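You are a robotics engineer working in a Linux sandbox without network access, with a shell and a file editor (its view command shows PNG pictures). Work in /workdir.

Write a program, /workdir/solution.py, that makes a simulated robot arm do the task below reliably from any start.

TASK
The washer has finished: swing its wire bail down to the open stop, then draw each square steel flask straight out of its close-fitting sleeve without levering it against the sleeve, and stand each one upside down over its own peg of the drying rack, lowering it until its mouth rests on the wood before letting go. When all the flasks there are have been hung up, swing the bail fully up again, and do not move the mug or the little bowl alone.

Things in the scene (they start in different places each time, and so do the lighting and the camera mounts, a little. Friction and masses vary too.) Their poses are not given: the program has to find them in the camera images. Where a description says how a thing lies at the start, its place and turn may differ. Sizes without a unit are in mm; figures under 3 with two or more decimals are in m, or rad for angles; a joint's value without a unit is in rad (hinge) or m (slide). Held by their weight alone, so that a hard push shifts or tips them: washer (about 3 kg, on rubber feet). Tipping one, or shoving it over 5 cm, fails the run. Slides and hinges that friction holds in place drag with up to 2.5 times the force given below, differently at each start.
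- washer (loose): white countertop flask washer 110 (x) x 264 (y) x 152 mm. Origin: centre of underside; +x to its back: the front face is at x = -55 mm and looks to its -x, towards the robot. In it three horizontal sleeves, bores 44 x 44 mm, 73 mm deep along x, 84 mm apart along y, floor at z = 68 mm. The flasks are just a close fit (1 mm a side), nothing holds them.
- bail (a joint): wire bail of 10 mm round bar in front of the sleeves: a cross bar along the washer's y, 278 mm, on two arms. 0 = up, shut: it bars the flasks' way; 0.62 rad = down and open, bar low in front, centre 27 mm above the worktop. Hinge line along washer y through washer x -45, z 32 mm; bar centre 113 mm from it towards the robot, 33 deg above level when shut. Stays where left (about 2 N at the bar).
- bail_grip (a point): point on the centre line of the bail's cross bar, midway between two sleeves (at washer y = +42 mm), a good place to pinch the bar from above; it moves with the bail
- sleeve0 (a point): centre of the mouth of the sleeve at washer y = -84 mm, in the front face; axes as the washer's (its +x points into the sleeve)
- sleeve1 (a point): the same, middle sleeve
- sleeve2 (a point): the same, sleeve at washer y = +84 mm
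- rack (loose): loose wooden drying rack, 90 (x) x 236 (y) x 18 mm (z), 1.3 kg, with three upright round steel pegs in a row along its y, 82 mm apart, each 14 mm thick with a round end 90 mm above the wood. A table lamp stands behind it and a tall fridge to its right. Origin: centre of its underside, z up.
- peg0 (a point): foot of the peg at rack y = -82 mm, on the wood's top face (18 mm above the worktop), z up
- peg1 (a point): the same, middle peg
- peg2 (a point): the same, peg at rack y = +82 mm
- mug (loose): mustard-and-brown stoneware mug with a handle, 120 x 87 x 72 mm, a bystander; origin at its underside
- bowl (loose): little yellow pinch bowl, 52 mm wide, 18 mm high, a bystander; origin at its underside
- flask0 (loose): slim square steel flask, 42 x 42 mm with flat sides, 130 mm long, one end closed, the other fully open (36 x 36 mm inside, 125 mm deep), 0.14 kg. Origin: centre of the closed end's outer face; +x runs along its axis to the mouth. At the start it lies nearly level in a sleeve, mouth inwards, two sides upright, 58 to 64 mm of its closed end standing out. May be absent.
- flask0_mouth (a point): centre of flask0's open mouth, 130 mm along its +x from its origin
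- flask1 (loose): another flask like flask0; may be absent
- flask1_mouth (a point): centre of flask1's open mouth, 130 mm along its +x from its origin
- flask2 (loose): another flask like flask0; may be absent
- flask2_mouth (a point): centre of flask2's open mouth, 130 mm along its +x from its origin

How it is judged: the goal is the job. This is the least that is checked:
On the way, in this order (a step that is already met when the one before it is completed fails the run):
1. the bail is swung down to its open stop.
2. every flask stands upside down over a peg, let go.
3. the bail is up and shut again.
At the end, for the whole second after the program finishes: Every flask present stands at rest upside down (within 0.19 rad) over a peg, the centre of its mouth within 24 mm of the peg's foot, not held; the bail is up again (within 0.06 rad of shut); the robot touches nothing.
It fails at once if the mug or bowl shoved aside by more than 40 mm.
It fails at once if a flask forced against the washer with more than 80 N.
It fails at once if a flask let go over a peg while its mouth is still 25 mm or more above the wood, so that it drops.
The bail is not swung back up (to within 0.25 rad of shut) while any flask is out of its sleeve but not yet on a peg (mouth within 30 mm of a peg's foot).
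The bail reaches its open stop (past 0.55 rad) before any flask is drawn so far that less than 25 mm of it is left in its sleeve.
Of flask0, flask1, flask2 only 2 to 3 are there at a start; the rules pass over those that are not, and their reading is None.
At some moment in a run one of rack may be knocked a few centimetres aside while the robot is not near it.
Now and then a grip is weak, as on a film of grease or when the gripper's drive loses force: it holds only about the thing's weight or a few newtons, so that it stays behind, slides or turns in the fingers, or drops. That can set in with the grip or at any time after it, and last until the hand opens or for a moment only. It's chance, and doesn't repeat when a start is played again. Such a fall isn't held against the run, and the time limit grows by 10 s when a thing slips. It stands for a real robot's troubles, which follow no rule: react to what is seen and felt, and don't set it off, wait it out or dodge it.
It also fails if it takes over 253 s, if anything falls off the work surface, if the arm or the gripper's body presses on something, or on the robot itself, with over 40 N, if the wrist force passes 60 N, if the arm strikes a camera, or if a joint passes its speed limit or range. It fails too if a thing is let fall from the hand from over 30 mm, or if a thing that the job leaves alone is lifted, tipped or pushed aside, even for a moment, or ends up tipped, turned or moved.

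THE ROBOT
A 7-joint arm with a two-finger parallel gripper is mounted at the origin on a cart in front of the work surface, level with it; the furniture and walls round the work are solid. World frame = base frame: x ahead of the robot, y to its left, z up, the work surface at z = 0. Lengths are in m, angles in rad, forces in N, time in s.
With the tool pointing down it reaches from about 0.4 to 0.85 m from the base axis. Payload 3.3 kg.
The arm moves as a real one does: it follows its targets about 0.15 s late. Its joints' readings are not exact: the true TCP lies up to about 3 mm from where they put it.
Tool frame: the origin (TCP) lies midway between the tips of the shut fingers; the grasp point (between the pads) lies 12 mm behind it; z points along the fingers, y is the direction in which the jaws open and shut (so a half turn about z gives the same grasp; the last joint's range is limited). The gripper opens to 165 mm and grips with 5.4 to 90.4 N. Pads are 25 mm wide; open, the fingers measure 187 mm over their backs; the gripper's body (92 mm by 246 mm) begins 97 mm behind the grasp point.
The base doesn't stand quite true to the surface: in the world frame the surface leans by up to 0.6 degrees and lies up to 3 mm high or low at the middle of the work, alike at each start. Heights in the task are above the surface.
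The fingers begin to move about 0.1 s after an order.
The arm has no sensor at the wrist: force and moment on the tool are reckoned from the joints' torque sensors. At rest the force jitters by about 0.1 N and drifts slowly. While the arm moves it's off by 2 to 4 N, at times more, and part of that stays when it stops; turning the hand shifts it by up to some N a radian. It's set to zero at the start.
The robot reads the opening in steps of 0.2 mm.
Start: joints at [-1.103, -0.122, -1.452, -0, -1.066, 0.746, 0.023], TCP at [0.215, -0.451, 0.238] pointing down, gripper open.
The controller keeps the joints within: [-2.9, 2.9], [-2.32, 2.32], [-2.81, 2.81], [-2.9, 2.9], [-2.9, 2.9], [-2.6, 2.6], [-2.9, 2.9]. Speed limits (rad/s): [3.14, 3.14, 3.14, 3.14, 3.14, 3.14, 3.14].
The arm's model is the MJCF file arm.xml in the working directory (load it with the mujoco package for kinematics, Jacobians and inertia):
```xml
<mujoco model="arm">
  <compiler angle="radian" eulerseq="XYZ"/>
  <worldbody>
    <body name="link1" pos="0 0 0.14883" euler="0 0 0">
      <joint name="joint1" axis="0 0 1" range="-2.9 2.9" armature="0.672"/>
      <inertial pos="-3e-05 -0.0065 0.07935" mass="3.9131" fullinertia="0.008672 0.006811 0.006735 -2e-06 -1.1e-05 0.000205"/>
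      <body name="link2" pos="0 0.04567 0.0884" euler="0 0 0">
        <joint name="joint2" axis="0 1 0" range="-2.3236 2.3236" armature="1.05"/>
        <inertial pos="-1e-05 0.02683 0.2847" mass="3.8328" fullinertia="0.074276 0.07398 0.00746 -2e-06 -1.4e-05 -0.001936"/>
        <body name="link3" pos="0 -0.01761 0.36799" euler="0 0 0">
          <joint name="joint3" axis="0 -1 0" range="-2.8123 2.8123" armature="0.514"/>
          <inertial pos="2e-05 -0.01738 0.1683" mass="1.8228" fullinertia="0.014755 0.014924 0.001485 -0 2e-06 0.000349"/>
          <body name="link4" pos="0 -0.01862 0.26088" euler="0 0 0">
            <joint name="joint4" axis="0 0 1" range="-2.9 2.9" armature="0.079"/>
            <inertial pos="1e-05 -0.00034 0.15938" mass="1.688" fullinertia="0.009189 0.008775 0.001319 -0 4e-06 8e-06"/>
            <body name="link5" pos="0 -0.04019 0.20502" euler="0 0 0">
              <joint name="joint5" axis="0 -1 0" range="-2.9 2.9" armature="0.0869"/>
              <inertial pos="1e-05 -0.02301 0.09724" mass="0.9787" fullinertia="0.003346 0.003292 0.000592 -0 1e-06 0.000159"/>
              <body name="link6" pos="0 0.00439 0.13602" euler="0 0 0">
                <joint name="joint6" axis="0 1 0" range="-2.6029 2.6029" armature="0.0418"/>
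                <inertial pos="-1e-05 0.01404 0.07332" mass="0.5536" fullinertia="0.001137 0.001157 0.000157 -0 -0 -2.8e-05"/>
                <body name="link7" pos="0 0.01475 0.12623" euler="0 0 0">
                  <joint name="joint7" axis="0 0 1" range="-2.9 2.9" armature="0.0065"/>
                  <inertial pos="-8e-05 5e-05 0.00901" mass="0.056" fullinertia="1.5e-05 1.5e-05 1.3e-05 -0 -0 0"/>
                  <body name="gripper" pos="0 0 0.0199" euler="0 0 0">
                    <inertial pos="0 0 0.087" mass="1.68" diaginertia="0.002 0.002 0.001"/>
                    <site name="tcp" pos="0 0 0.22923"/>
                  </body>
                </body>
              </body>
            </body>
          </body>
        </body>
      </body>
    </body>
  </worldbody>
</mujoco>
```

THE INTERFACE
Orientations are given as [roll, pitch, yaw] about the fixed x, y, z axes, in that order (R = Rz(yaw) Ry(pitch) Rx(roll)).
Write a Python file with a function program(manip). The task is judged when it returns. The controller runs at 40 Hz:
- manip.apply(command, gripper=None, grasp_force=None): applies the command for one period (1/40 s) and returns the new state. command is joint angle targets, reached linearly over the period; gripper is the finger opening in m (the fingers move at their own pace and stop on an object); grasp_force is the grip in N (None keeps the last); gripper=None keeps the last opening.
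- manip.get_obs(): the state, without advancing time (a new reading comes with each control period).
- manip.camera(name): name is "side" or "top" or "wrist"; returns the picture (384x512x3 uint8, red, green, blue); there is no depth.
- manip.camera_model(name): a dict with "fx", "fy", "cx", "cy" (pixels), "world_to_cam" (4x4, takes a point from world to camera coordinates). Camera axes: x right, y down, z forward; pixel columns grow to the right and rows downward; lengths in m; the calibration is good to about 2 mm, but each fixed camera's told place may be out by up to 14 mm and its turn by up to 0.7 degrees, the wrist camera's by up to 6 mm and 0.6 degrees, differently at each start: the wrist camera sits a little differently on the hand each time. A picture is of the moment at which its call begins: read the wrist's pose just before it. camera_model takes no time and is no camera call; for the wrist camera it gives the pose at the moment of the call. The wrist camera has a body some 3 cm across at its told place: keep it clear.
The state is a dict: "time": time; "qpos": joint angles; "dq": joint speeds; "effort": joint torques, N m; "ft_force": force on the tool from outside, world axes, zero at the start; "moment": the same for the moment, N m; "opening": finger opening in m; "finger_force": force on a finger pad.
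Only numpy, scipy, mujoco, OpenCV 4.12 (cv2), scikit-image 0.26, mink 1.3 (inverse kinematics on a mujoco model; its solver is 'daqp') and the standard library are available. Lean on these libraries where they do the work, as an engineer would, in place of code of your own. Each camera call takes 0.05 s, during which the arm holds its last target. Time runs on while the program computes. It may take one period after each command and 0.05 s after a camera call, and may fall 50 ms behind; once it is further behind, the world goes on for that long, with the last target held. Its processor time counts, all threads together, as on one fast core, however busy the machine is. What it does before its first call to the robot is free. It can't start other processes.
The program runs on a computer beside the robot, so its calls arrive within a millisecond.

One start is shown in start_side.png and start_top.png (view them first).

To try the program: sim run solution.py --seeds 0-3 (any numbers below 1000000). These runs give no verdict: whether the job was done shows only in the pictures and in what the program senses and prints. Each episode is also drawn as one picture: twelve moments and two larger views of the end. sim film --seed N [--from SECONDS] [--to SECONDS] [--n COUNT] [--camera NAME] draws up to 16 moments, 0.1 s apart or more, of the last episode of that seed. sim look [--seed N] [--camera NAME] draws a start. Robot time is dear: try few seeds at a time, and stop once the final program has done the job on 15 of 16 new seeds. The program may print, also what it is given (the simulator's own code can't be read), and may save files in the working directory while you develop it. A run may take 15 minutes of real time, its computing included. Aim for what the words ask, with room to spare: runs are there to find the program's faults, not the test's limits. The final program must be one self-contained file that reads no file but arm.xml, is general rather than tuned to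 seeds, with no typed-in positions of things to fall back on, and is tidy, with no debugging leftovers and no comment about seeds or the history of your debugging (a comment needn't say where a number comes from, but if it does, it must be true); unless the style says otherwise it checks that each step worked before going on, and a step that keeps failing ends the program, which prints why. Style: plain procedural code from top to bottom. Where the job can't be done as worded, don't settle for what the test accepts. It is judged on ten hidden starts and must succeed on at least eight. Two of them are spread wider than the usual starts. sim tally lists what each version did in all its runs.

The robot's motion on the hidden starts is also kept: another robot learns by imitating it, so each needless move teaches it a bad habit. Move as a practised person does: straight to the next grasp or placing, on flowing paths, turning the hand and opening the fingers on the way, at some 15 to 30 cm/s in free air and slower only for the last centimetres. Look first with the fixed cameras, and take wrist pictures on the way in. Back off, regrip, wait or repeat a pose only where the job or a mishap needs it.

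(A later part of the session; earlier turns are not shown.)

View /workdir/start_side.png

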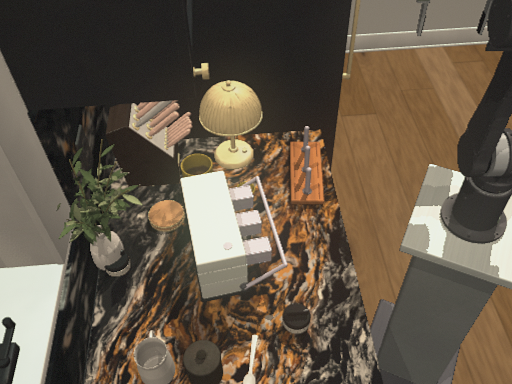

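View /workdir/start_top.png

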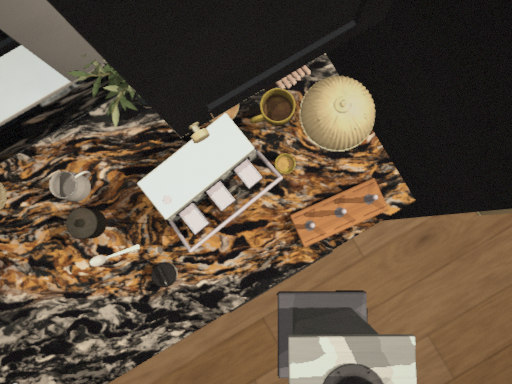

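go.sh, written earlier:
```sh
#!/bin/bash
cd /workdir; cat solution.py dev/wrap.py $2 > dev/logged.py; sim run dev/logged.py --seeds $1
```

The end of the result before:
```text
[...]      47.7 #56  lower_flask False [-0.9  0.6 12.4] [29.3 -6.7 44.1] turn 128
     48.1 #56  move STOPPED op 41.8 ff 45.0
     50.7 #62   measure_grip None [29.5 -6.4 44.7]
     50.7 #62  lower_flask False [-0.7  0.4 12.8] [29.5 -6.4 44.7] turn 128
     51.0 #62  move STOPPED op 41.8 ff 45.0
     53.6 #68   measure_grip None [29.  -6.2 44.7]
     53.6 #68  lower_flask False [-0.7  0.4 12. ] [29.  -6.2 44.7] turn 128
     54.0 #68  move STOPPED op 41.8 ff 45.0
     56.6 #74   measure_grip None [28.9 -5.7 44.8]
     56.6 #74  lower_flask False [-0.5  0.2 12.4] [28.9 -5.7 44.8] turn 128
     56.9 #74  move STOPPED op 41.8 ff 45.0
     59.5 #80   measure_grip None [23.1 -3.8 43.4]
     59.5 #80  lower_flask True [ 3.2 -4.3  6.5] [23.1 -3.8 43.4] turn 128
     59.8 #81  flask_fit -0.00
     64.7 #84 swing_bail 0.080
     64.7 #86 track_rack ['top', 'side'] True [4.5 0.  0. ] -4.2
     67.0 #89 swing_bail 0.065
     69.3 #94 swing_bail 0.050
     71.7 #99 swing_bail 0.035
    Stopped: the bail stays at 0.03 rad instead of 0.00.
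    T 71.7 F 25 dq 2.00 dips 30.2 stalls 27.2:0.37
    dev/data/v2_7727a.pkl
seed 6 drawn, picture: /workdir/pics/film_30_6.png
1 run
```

```bash
cd /workdir && python dev/pick.py v2_7727a:25.1:27.4 v2_7727a:44.4:44.7 v2_7727a:59.4:64.8; python dev/show.py v2_7727a 42.6 45.2 2;python dev/show.py v2_7727a 62.5 65 3
```

View /workdir/dev/w.png

```text
42.61 [405.1 132.5 244.2] [112. 212.   0.] err [16.3  0.4 -9.5] F [-4.7  6.1  1.3] op 41.8 ff 45.0
42.66 [407.2 126.8 246.9] [115. 214.   0.] err [16.4 -0.4 -9.5] F [-5.5  6.2  0.7] op 41.8 ff 45.0
42.71 [409.2 121.1 249.3] [117. 217.   0.] err [16.4 -0.8 -9.1] F [-3.   6.3 -2. ] op 41.8 ff 45.0
42.76 [411.2 115.5 251.2] [120. 219.   0.] err [16.1 -0.9 -8.4] F [-4.1  6.8 -0.1] op 41.8 ff 45.0
42.81 [413.  110.6 252.5] [123. 221.   0.] err [15.5 -1.8 -7.2] F [-2.7  6.6  0.8] op 41.8 ff 45.0
42.86 [414.5 106.4 252.9] [125. 222.   0.] err [14.4 -2.1 -5.5] F [-3.   7.   1.9] op 41.8 ff 45.0
42.91 [415.7 103.1 252.5] [126. 224.   0.] err [13.3 -2.  -3.3] F [-5.   9.1  2.6] op 41.8 ff 45.0
42.96 [416.5 100.7 251.1] [127. 224.   0.] err [12.  -1.9 -1.2] F [-1.   8.4  1.1] op 41.8 ff 45.0
43.01 [417.1  99.2 248.9] [128. 225.   0.] err [ 9.5 -1.3  1.4] F [-4.   7.3  1.7] op 41.8 ff 45.0
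43.06 [417.3  98.7 245.4] [128. 225.   0.] err [ 6.9 -0.4  4.4] F [-2.8  9.   1.7] op 41.8 ff 45.0
43.11 [417.3  98.6 240.4] [128. 225.   0.] err [4.7 0.2 8. ] F [-4.2  8.1  2.3] op 41.8 ff 45.0
43.16 [417.3  98.6 235.5] [128. 225.   0.] err [ 3.3  0.4 10.4] F [-3.4  6.3  2.9] op 41.8 ff 45.0
43.21 [417.3  98.6 232.4] [128. 225.   0.] err [ 2.5  0.3 10. ] F [-3.3  6.4  2.6] op 41.8 ff 45.0
43.26 [417.3  98.6 230.9] [128. 225.   0.] err [2.  0.3 8.1] F [-4.7  7.7  1.5] op 41.8 ff 45.0
43.31 [417.3  98.6 230.6] [128. 225.   0.] err [1.5 0.3 5.4] F [-6.3  8.5  2. ] op 41.8 ff 45.0
43.46 [417.3  98.6 229.9] [128. 225.   0.] err [0.4 0.1 1.9] F [-5.1  7.   2.4] op 41.8 ff 45.0
43.51 [417.3  98.5 228.3] [128. 225.   0.] err [0.  0.1 3. ] F [-4.7  7.2  3. ] op 41.8 ff 45.0
43.56 [417.4  98.3 224.4] [128. 225.   0.] err [-0.2  0.1  6.2] F [-4.4  7.5  2.3] op 41.8 ff 45.0
43.61 [417.5  98.  218.4] [128. 225.   0.] err [-0.5  0.  10.6] F [-2.5  7.8  2.2] op 41.8 ff 45.0
43.66 [417.5  97.8 211.1] [128. 225.   0.] err [-0.9  0.  15.3] F [-3.5  7.1  4.1] op 41.8 ff 45.0
43.71 [417.6  97.8 203.6] [128. 225.   0.] err [-1.1 -0.4 18.6] F [-3.4  6.4  3.9] op 41.8 ff 45.0
43.76 [417.6  97.8 196.1] [128. 225.   0.] err [-1.3 -0.6 20.5] F [-3.9  6.7  2.9] op 41.8 ff 45.0
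43.81 [417.6  97.8 188.6] [128. 225.   0.] err [-1.1 -0.6 21.2] F [-4.5  5.6  1.9] op 41.8 ff 45.0
43.86 [417.6  97.8 181.2] [128. 225.   0.] err [-0.8 -0.5 21.4] F [-3.1  8.5  2.8] op 41.8 ff 45.0
43.96 [417.6  97.8 173.7] [128. 225.   0.] err [-0.2 -0.2 15.3] F [-5.8  6.2  0.7] op 41.8 ff 45.0
44.01 [417.6  97.8 166.2] [128. 225.   0.] err [-0.2 -0.2 17.7] F [-6.   8.9  3. ] op 41.8 ff 45.0
44.06 [417.6  97.8 158.7] [128. 225.   0.] err [-0.1 -0.4 19.5] F [-4.3  6.7  2.1] op 41.8 ff 45.0
44.11 [417.6  97.8 151.2] [128. 225.   0.] err [ 0.1 -0.3 20.6] F [-3.7  9.1  1.1] op 41.8 ff 45.0
44.16 [417.7  97.8 144.3] [128. 225.   0.] err [ 0.2 -0.  20.6] F [-4.7  7.3  3.8] op 41.8 ff 45.0
44.21 [417.7  97.8 138.6] [128. 225.   0.] err [ 0.2  0.3 19.2] F [-3.2  6.7  2.5] op 41.8 ff 45.0
44.26 [417.7  97.8 133.9] [128. 225.   0.] err [ 0.3  0.3 17. ] F [-4.2  7.8 -0.4] op 41.8 ff 45.0
44.31 [417.7  97.8 130.1] [128. 225.   0.] err [ 0.3  0.2 14.6] F [-2.7  8.2  0.5] op 41.8 ff 45.0
44.36 [417.7  97.8 127. ] [128. 225.   0.] err [ 0.3  0.2 12.3] F [-5.2  8.6  1.1] op 41.8 ff 45.0
44.41 [417.7  97.8 124.4] [128. 225.   0.] err [ 0.3  0.  10.2] F [-4.3  7.6  1.2] op 41.8 ff 45.0
44.46 [417.7  97.8 122.3] [128. 225.   0.] err [-0.3  0.2 10.5] F [-0.8  8.  18.4] op 41.8 ff 45.0
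44.51 [417.7  97.4 132.8] [128. 225.   0.] err [ 0.2  0.2 -1.1] F [ 2.6  9.9 17.2] op 41.8 ff 45.0
44.71 [417.7  97.4 134.2] [128. 225.   0.] err [ 0. -0. -1.] F [-2.1  8.4 13.5] op 41.8 ff 45.0
44.76 [417.7  97.4 136.7] [128. 225.   0.] err [ 0.1 -0.1 -3.2] F [-2.8  8.4 10.8] op 41.8 ff 45.0
44.81 [417.7  97.4 141.4] [128. 225.   0.] err [ 0.3 -0.1 -7.7] F [-4.3  8.   5.6] op 41.8 ff 45.0
44.86 [417.7  97.4 148.1] [128. 225.   0.] err [  0.7   0.1 -13.7] F [-5.   6.6 -1.1] op 41.8 ff 45.0
44.91 [417.7  97.4 156.7] [128. 225.   0.] err [  0.8   0.5 -19.7] F [-5.5  9.2 -2.5] op 41.8 ff 45.0
44.96 [416.9  97.6 139.2] [128. 225.   0.] err [-0.1 -0.1  2.7] F [-4.6  8.1  2.2] op 41.8 ff 45.0
45.01 [416.9  97.6 140.6] [128. 225.   0.] err [-0.7 -0.4  5.3] F [-4.2  5.9  5.9] op 41.8 ff 45.0
45.06 [416.9  97.6 143.2] [128. 225.   0.] err [-0.7 -0.2  2.1] F [-3.9  7.9  1.2] op 41.8 ff 45.0
45.11 [416.9  97.6 148.1] [128. 225.   0.] err [-0.4 -0.9 -3.3] F [-4.1  6.3  1. ] op 41.8 ff 45.0
45.16 [417.   97.6 155. ] [128. 225.   0.] err [ -0.4  -0.5 -10. ] F [-3.8  4.9  1.6] op 41.8 ff 45.0
62.53 [350.6 280.1  84. ] [ 21. 160. -88.] err [-5.5 -6.  12. ] F [-5.3 -6.3 -1.5] op 28.0 ff 0.0
62.61 [352.9 283.6  74.2] [ 19. 159. -89.] err [-7.3 -4.5 15.8] F [-5.  -6.3 -0.4] op 28.0 ff 0.0
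62.68 [356.2 286.1  64.2] [ 19. 158. -90.] err [-8.2 -3.  19.3] F [-5.9 -4.8  1.6] op 28.0 ff 0.0
62.76 [360.2 287.8  53.9] [ 18. 158. -90.] err [-9.2 -1.  21.1] F [-7.  -5.7 -0.3] op 28.0 ff 0.0
62.83 [363.4 289.1  46. ] [ 18. 158. -90.] err [-8.8  0.4 19.5] F [-6.5 -6.4 -0.3] op 28.0 ff 0.0
62.91 [365.8 289.9  40.1] [ 18. 158. -90.] err [-7.6  0.9 16.6] F [-6.2 -6.3 -1.3] op 28.0 ff 0.0
62.98 [367.5 290.5  35.6] [ 18. 158. -90.] err [-6.3  1.3 13.5] F [-5.7 -4.4 -0.1] op 28.0 ff 0.0
63.06 [368.8 291.   32.1] [ 18. 158. -90.] err [-5.4  1.4 11. ] F [-6.7 -5.6 -0.8] op 28.0 ff 0.0
63.13 [370.1 291.4  28.7] [ 18. 158. -90.] err [-4.9  1.   9. ] F [-6.4 -5.   0.1] op 28.0 ff 0.0
63.21 [370.8 291.6  27. ] [ 18. 158. -90.] err [-3.6  0.4  6.3] F [-5.8 -6.1 -0.4] op 28.0 ff 0.0
63.28 [370.8 291.6  27. ] [ 18. 158. -90.] err [-2.5 -0.7  2.5] F [-7.2 -6.7  1.6] op 28.0 ff 0.0
63.36 [370.8 291.6  27. ] [ 18. 158. -90.] err [-2.2 -1.   0.3] F [-6.9 -6.6 -0.9] op 28.0 ff 0.0
63.43 [370.8 291.6  27. ] [ 18. 158. -90.] err [-1.5 -0.8 -0.3] F [-7.9 -5.7 -1.1] op 28.0 ff 0.0
63.51 [370.8 291.6  27. ] [ 18. 158. -90.] err [-0.9 -0.6 -0.3] F [-6.7 -7.1 -0. ] op 28.0 ff 0.0
63.58 [370.8 291.6  27. ] [ 18. 158. -90.] err [-0.5 -0.4 -0.2] F [-6.7 -7.2  0.8] op 17.3 ff 0.0
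63.66 [370.8 291.6  27. ] [ 18. 158. -90.] err [ 0.2 -0.3  0.1] F [-5.6 -6.4 -0.7] op 9.6 ff 14.0
63.73 [370.7 291.6  28.4] [ 18. 158. -90.] err [ 0.3 -0.4 -1.2] F [-5.2 -6.2 -1.7] op 9.6 ff 14.0
63.81 [370.5 291.6  33.2] [ 18. 158. -90.] err [ 0.5 -0.4 -5.8] F [-3.9 -5.8 -7.4] op 9.6 ff 14.0
63.88 [370.7 291.6  41.9] [ 18. 158. -90.] err [  0.2  -0.4 -12.5] F [-2.8 -4.  -7.9] op 9.6 ff 14.0
63.96 [371.4 291.9  50.8] [ 18. 158. -90.] err [ -0.7  -0.4 -16.4] F [-3.8 -4.3 -9.1] op 9.6 ff 14.0
64.03 [372.8 292.4  59.6] [ 18. 158. -90.] err [ -1.9  -0.4 -17.7] F [-3.5 -5.9 -9.6] op 9.6 ff 14.0
64.11 [374.7 293.1  68.3] [ 18. 158. -90.] err [ -3.1  -0.3 -17.7] F [-1.2 -5.3 -9.3] op 9.6 ff 14.0
64.18 [377.1 293.9  76.3] [ 18. 158. -90.] err [ -4.1  -0.3 -16.7] F [-2.1 -4.5 -7.6] op 9.6 ff 14.0
64.26 [379.3 294.7  82.1] [ 18. 158. -90.] err [ -4.4  -0.3 -14.1] F [ -1.8  -4.8 -14.8] op 9.6 ff 14.0
64.33 [381.  295.3  86.3] [ 18. 158. -90.] err [ -4.2  -0.2 -11.9] F [ -2.2  -6.  -13.2] op 9.6 ff 14.0
64.41 [382.4 295.8  89.4] [ 18. 158. -90.] err [-3.6 -0.2 -9.3] F [ -1.3  -4.1 -16.6] op 9.6 ff 14.0
64.48 [383.6 296.1  91.8] [ 18. 158. -90.] err [-2.9 -0.1 -7.3] F [ -1.6  -4.3 -15.1] op 9.6 ff 14.0
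64.66 [380.8 295.1  84.5] [ 18. 158. -90.] err [1.  0.1 3.6] F [-9.3 -2.9 -0.9] op 15.3 ff 0.0
64.83 [380.4 294.9  85.8] [ 18. 158. -90.] err [1.6 0.4 1.5] F [-8.3 -3.9 -1.8] op 27.6 ff 0.0
64.91 [378.7 294.4  90.2] [ 18. 158. -90.] err [ 2.7 -0.  -3.3] F [-7.  -4.1 -1.9] op 28.0 ff 0.0
64.98 [375.3 293.2  99. ] [ 18. 158. -90.] err [  5.2   0.2 -10.5] F [-4.4 -5.3 -2.5] op 28.0 ff 0.0
```

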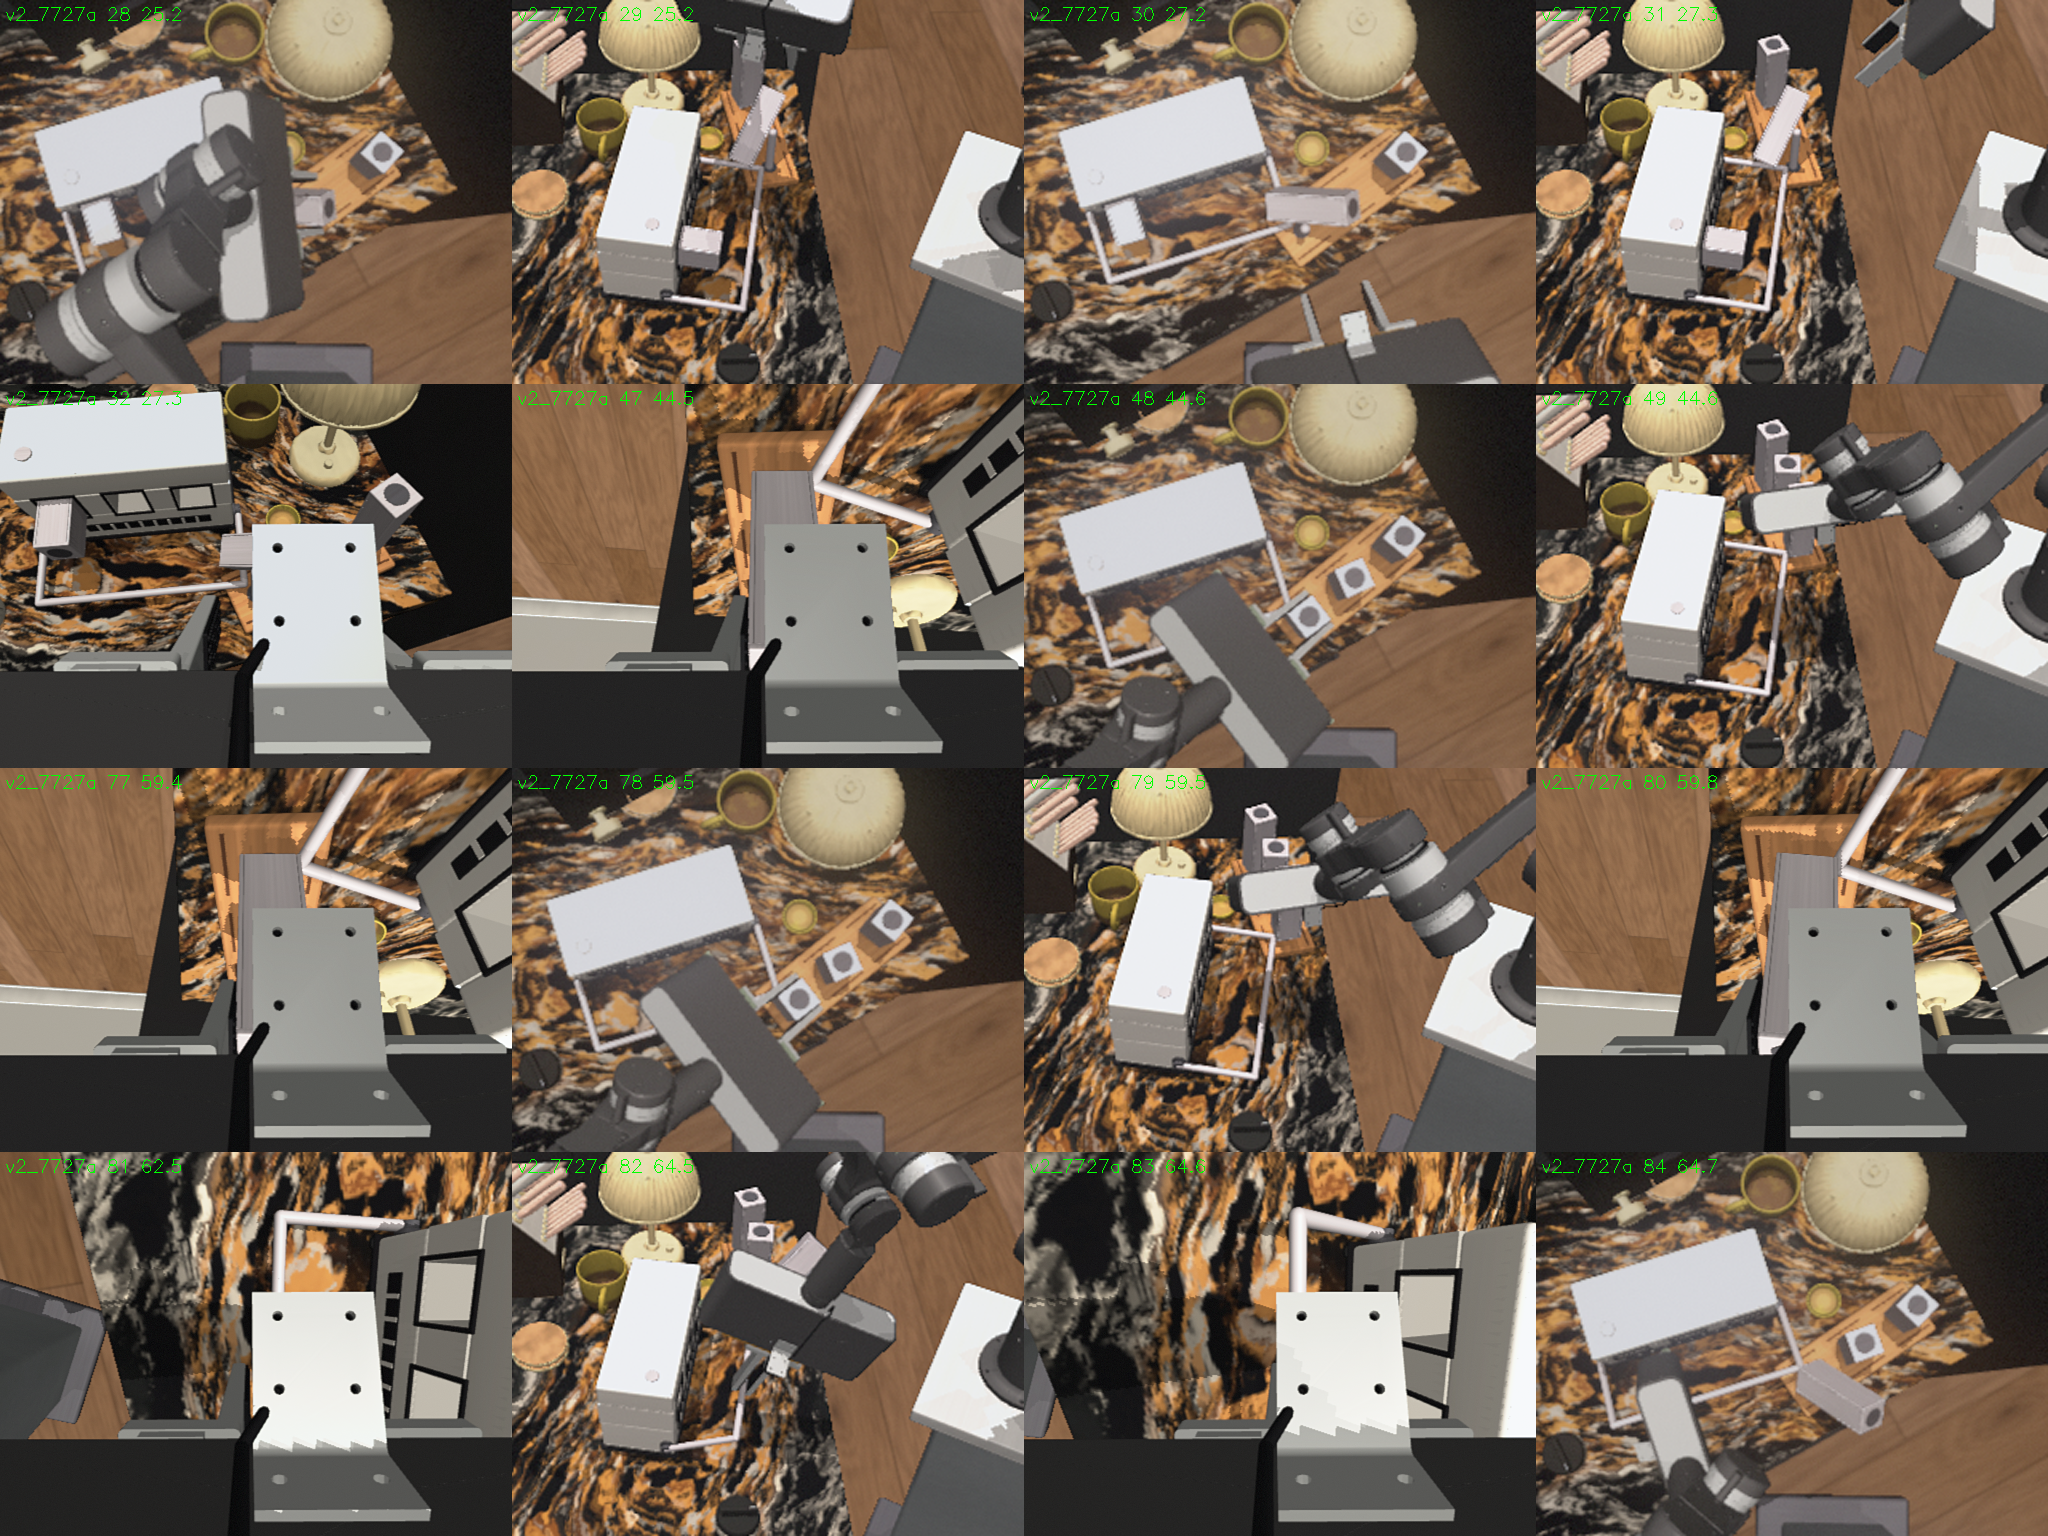

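```bash
cd /workdir && cat > /tmp/e.py <<'E'
import sys;sys.path.insert(0,'/workdir/dev');from ed import *
P='/workdir/solution.py'
setfn(P,'grip_kept','''
def rim_grip(s, wrist, grip):
    """The grip close to `grip` that puts the flask's rim where the wrist picture shows it, or None."""
    degrees = np.arange(-5, 5.1, 0.25)
    grips = grip + degrees[:, None] * [0, -0.00085, np.radians(0.5)]
    fits = rim_fit(s, wrist, grips) - 0.04 * abs(degrees)
    return grips[fits.argmax()] if fits.max() > 0.45 else None
''')
rep(P,'''[0.005, 0.004, 0.08], 4)
''','''[0.005, 0.004, 0.08], 4)


def check_grip(s, wrist):
    """Follow a small change of the grip in a wrist picture, and measure it afresh after a large one."""
    grip = rim_grip(s, wrist, s.grip)
    if grip is None:
        measure_grip(s)
    else:
        s.grip = grip
''')
rep(P,'''            if not grip_kept(s, take_picture(s, "wrist")):
                measure_grip(s)
''','''            check_grip(s, take_picture(s, "wrist"))
''')
rep(P,'''def choose_peg(s, count):''','''def bail_shift(s, peg, turn):
    """The shift of the hand that keeps a flask over a peg off the open bail, should the rack stand that close."""
    foot = moved(np.linalg.inv(s.pose["washer"]), peg_point(s, peg))
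    away = foot - np.clip(foot, (HINGE[0] - BAIL_ARM, -BAIL_HALF, -1), (HINGE[0], BAIL_HALF, 1))
    away = s.pose["washer"][:3, :3] @ away - (1e-6, 0, 0)
    skew = bearing(away) - turn
    needed = FLASK_WIDTH / 2 * (abs(np.cos(skew)) + abs(np.sin(skew))) + BAIL_RADIUS + 0.005
    return np.r_[unit(away) * max(needed - np.linalg.norm(away), 0), 0, 0, 0]


def choose_peg(s, count):''')
rep(P,'''    return sorted(zip(costs, turns))''','''    return sorted(zip(costs + [600 * np.linalg.norm(bail_shift(s, peg, turn)) for turn in turns], turns))''')
setfn(P,'lower_flask','''
def lower_flask(s, peg):
    """Lower the flask round a peg. True if its mouth has come to rest on the wood.

    A step aside from the bail that is larger than the flask's play slides the rack along by its peg.
    """
    above, inside, low, down = (hang_pose(s, peg, s.grip, s.hand[3], z)
                                for z in (PEG_TIP + 0.008, PEG_TIP - 0.028, PEG_FOOT + 0.026, PEG_FOOT - 0.012))
    aside = bail_shift(s, peg, s.hand[3])
    points = [s.hand, above, low, low + 1.3 * aside, down + 0.022 * UP + aside, down + aside]
    poses = timed(route(points, 0.012), speed=0.15, arrival=0.025)
    entry = np.sum(poses[:, 2] > inside[2])
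    if press(s, poses[:entry], -UP[:3], 6.0):
        return False
    track_rack(s, [take_picture(s, "wrist")])
    if np.linalg.norm(mouth_offset(s, peg)[:2]) > 0.014:
        return False
    felt = press(s, [*poses[entry:], *[poses[-1]] * 6], -UP[:3], 4.5)
    if holding(s) and not (felt and mouth_offset(s, peg)[2] < 0.008):
        measure_grip(s)
    return holding(s) and mouth_offset(s, peg)[2] < 0.008
''')
setfn(P,'hang_flask','''
def hang_flask(s, peg):
    """Carry the held flask to a peg and stand it there. False unless it is seen standing there after the release."""
    for _ in range(8):
        arrived = move(s, plan_carry(s, peg), arrival=0.1)
        settle(s, 0.005)
        if not holding(s):
            return False
        wrist = take_picture(s, "wrist")
        check_grip(s, wrist)
        if not (arrived and track_rack(s, [wrist, take_picture(s, "top")])):
            continue
        if np.linalg.norm((hang_pose(s, peg, s.grip, s.hand[3], HOVER) - s.hand) * METRIC) > 0.02:
            continue
        if lower_flask(s, peg):
            grip = s.grip
            let_go(s, FLASK_OPENING)
            if rim_grip(s, take_picture(s, "wrist"), grip) is not None:
                s.pegs[peg] = s.hand[3] - heading(s.pose["rack"])
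            return peg in s.pegs
        if not holding(s):
            return False
        follow(s, timed(route([s.hand, s.hand + max(0.002, HOVER - PEG_FOOT - mouth_offset(s, peg)[2]) * UP])))
    raise RuntimeError("the flask will not go over its peg")
''')
rep(P,"arrival + 4 * np.maximum(along[-1] - along - 0.008, 0)","arrival + 4 * np.maximum(along[-1] - along - creep, 0)")
rep(P,"def timed(path, speed=SPEED, arrival=0.05, departure=0.1):","def timed(path, speed=SPEED, arrival=0.05, departure=0.1, creep=0.008):")
rep(P,"speed=0.15, arrival=0.025)","speed=0.15, arrival=0.025, creep=0.012)")
W='/workdir/dev/wrap.py'
rep(W,"_trace('grip_kept',lambda s,a,o,b:'%s %s'%(o,_g(s)) if not o or _V else None)","_trace('rim_grip',lambda s,a,o,b:'None' if o is None else str((o*[1000,1000,57.3]).round(1)) if _V else None)\n_trace('bail_shift',lambda s,a,o,b:str(o[:2]*1000) if o.any() and s.manip.stack[-1:]==['lower_flask'] else None)")
rep(W,"_trace('flask_fit',lambda s,a,o,b:'%.2f'%o[0] if len(o)==1 and (_V or o[0]<.1) else None)\n","")
rep('/workdir/dev/dry2.py',"S.grip_kept=lambda s,v:True","S.rim_grip=lambda s,v,g:g")
E
python /tmp/e.py; python dev/dry2.py 1 14| sed 's/np.float64//g'
cat > /tmp/f1.py <<'E'
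_TAG='b';_FAULTS=[('lower_flask',1,.45,9,'drop')]
E
dev/go.sh 6 "dev/fault.py /tmp/f1.py" 2>&1 | sed 's/np.float64//g'
```

```text
1 Done T37.5 v 1.7 j7 -2.2 0.1 gap 0.003 (6.2, ('world0', 'hand5')) err 0.0000 elbow 0.46 u 0.53 ['p0 t45 h135', 'p1 t45 h135', 'p2 t45 h145']
14 Done T42.1 v 2.4 j7 -1.9 1.6 gap 0.002 (6.0, ('world0', 'hand5')) err 0.0001 elbow 0.46 u 0.55 ['p2 t45 h139', 'p1 t45 h-121', 'p0 t45 h-121']
seed 6: ran (45.14 s, 0.17 s of it while the program computed)
  peaks (forces smoothed over 0.04 s; joint_speed as a share of its limit): {'wrist_N': 17.6, 'joint_speed': 0.64}
  printed:
      0.1 #3 survey [0, 1, 2] washer [0.533 0.311] 19 rack [0.471 0.017] 38
      2.5 #4   track_rack ['wrist'] True [-6.5 -1.5 -1.6] 0.1
      6.6 #8 swing_bail 0.650
     11.2 #11  track_rack ['top'] True [17.6 21.5  0.1] 0.0
     11.2 #12 draw_flask (0, 0) True [30.  -4.3 45.8]
     15.0 FAULT drop
     15.8 #18   measure_grip None [-4.  -2.4 44.2]
     15.8 #18  lower_flask True [ 7.7 -4.6  0.3] [-4.  -2.4 44.2] turn 139
     21.9 #23 draw_flask (1, 1) True [30.  -3.2 45.1]
     26.5 #26  lower_flask True [ 0.1  0.1 -1.6] [30.  -2.6 44.8] turn 118
     32.2 #31 draw_flask (2, 2) True [30.  -3.4 45.3]
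     35.7 #33   bail_shift [ -5.813 -13.307]
     37.3 #34  lower_flask True [-4.2 -9.7  0.8] [30.  -3.6 45.4] turn 148
     43.0 #38 swing_bail -0.010
    Done: every flask is on a peg and the bail is shut.
    T 43.7 F 25 dq 2.00 dips stalls
    dev/data/v2_7727b.pkl
seed 6 drawn, picture: /workdir/pics/film_31_6.png
1 run
```

```bash
cd /workdir && python dev/pick.py v2_7727b:15.6:16.2 v2_7727b:35.6:38 v2_7727b:43.5:45; python dev/show.py v2_7727b 35.7 37.8 2
```

View /workdir/dev/w.png

```text
35.79 [423.2 101.5 231.4] [148. 225.   0.] err [1.  0.3 1.7] F [-2.4  7.4  2.1] op 41.8 ff 45.0
35.84 [423.3 101.4 229.9] [148. 225.   0.] err [0.6 0.2 2.9] F [-2.3  7.4  3.3] op 41.8 ff 45.0
35.89 [423.3 101.2 226. ] [148. 225.   0.] err [0.4 0.1 6.1] F [-1.4  7.3  2.5] op 41.8 ff 45.0
35.94 [423.4 101.  220.1] [148. 225.   0.] err [ 0.2 -0.1 10.5] F [-1.   6.3  2.2] op 41.8 ff 45.0
35.99 [423.5 100.8 212.8] [148. 225.   0.] err [-0.1 -0.1 15. ] F [-0.7  7.8  2.8] op 41.8 ff 45.0
36.04 [423.5 100.7 205.4] [148. 225.   0.] err [-0.4  0.1 17.9] F [-0.6  8.1  3.6] op 41.8 ff 45.0
36.09 [423.5 100.7 197.9] [148. 225.   0.] err [-0.6  0.1 19.7] F [-3.1  6.4  2.5] op 41.8 ff 45.0
36.14 [423.5 100.7 190.5] [148. 225.   0.] err [-0.8  0.  20.7] F [-2.2  7.8  1.9] op 41.8 ff 45.0
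36.19 [423.5 100.7 183.1] [148. 225.   0.] err [-1.  -0.1 21.3] F [-1.   8.   3.4] op 41.8 ff 45.0
36.29 [423.5 100.7 175.6] [148. 225.   0.] err [-0.7  0.  15.6] F [-1.8  8.7  0.4] op 41.8 ff 45.0
36.34 [423.5 100.7 168.2] [148. 225.   0.] err [-0.7 -0.  17.9] F [-3.4  7.8  1.3] op 41.8 ff 45.0
36.39 [423.5 100.7 160.8] [148. 225.   0.] err [-0.7 -0.2 19.6] F [-3.8  7.7  3.1] op 41.8 ff 45.0
36.44 [423.4 100.4 154. ] [148. 225.   0.] err [-0.5 -0.5 19.9] F [-2.  8.  4.] op 41.8 ff 45.0
36.49 [422.8  99.  149.4] [148. 225.   0.] err [-0.1 -1.7 17.7] F [-3.4  7.   1.3] op 41.8 ff 45.0
36.54 [421.7  96.4 146.6] [148. 225.   0.] err [ 0.4 -4.1 14. ] F [-3.6  8.6  0.5] op 41.8 ff 45.0
36.59 [419.9  92.3 145.5] [148. 225.   0.] err [ 1.1 -7.8  9.5] F [-3.6  6.3 -0.8] op 41.8 ff 45.0
36.64 [418.1  88.1 144.8] [148. 225.   0.] err [  1.6 -10.6   6.1] F [-5.3  5.5  2.5] op 41.8 ff 45.0
36.69 [417.   85.7 142.8] [148. 225.   0.] err [ 1.8 -9.9  5.1] F [-3.4  6.1  2. ] op 41.8 ff 45.0
36.74 [416.7  85.  139.4] [148. 225.   0.] err [ 1.5 -7.   6.4] F [-3.1  5.   2.8] op 41.8 ff 45.0
36.79 [417.1  85.9 135. ] [148. 225.   0.] err [ 1.2 -4.9  8.7] F [-1.   4.9  4.8] op 41.8 ff 45.0
36.84 [417.4  86.5 131.1] [148. 225.   0.] err [ 1.7 -4.1  9.9] F [0.3 5.3 2.8] op 41.8 ff 45.0
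36.89 [417.6  86.9 127.9] [148. 225.   0.] err [ 1.5 -3.7 10.2] F [-1.8  4.1  4.1] op 41.8 ff 45.0
36.94 [417.7  87.1 125.3] [148. 225.   0.] err [ 1.5 -3.4  9.5] F [-1.2  3.5  6.6] op 41.8 ff 45.0
36.99 [417.7  87.2 123.1] [148. 225.   0.] err [ 1.4 -3.3  8.4] F [-3.4  2.7  5.5] op 41.8 ff 45.0
37.04 [417.8  87.3 121.3] [148. 225.   0.] err [ 1.3 -3.3  7.3] F [-2.9  1.9  4.8] op 41.8 ff 45.0
37.09 [417.8  87.3 119.9] [148. 225.   0.] err [ 1.2 -3.3  6.3] F [-1.2  2.3  4.7] op 41.8 ff 45.0
37.14 [417.8  87.3 118.5] [148. 225.   0.] err [ 1.  -3.3  5.5] F [-0.8  3.5  5.8] op 41.8 ff 45.0
37.19 [417.8  87.3 117.3] [148. 225.   0.] err [ 0.9 -3.3  4.9] F [-2.1  2.6  5.1] op 41.8 ff 45.0
37.24 [417.8  87.3 116. ] [148. 225.   0.] err [ 0.9 -3.3  4.6] F [-2.9  2.9  4.6] op 41.8 ff 45.0
37.29 [417.8  87.3 114.8] [148. 225.   0.] err [ 0.5 -3.4  5.2] F [ 2.4  2.7 14.3] op 41.8 ff 45.0
37.34 [419.1  90.4 120. ] [148. 225.   0.] err [-0.5  0.  -0. ] F [ 5.1  2.8 18. ] op 41.8 ff 45.0
37.39 [419.1  90.4 120. ] [148. 225.   0.] err [-0.5 -0.1  0. ] F [ 2.8  4.4 12.7] op 41.8 ff 45.0
37.44 [419.1  90.4 120. ] [148. 225.   0.] err [-0.5  0.5 -0.1] F [-4.3  6.5  3.8] op 43.8 ff 0.3
37.49 [419.1  90.4 120. ] [148. 225.   0.] err [-0.6  3.  -0.8] F [-2.4  8.5  2.2] op 52.6 ff 0.0
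37.59 [418.8  90.6 120.6] [148. 225.   0.] err [-1.9  4.3 -1.6] F [-0.9  7.3  2.4] op 62.6 ff 0.0
37.64 [418.2  91.  122. ] [148. 225.   0.] err [-2.5  3.9 -2.7] F [-0.8  7.8  2.7] op 63.5 ff 0.0
37.69 [416.4  92.1 125.4] [148. 225.   0.] err [-4.3  3.3 -5.5] F [-2.6  8.7  2.1] op 63.7 ff 0.0
37.74 [413.8  93.7 130.5] [148. 225.   0.] err [-6.5  3.  -9.4] F [-4.1  9.5  0.8] op 63.9 ff 0.0
37.79 [410.4  95.8 137.4] [148. 225.   0.] err [ -8.8   2.3 -14. ] F [-4.4  7.9 -0.4] op 63.9 ff 0.0
```

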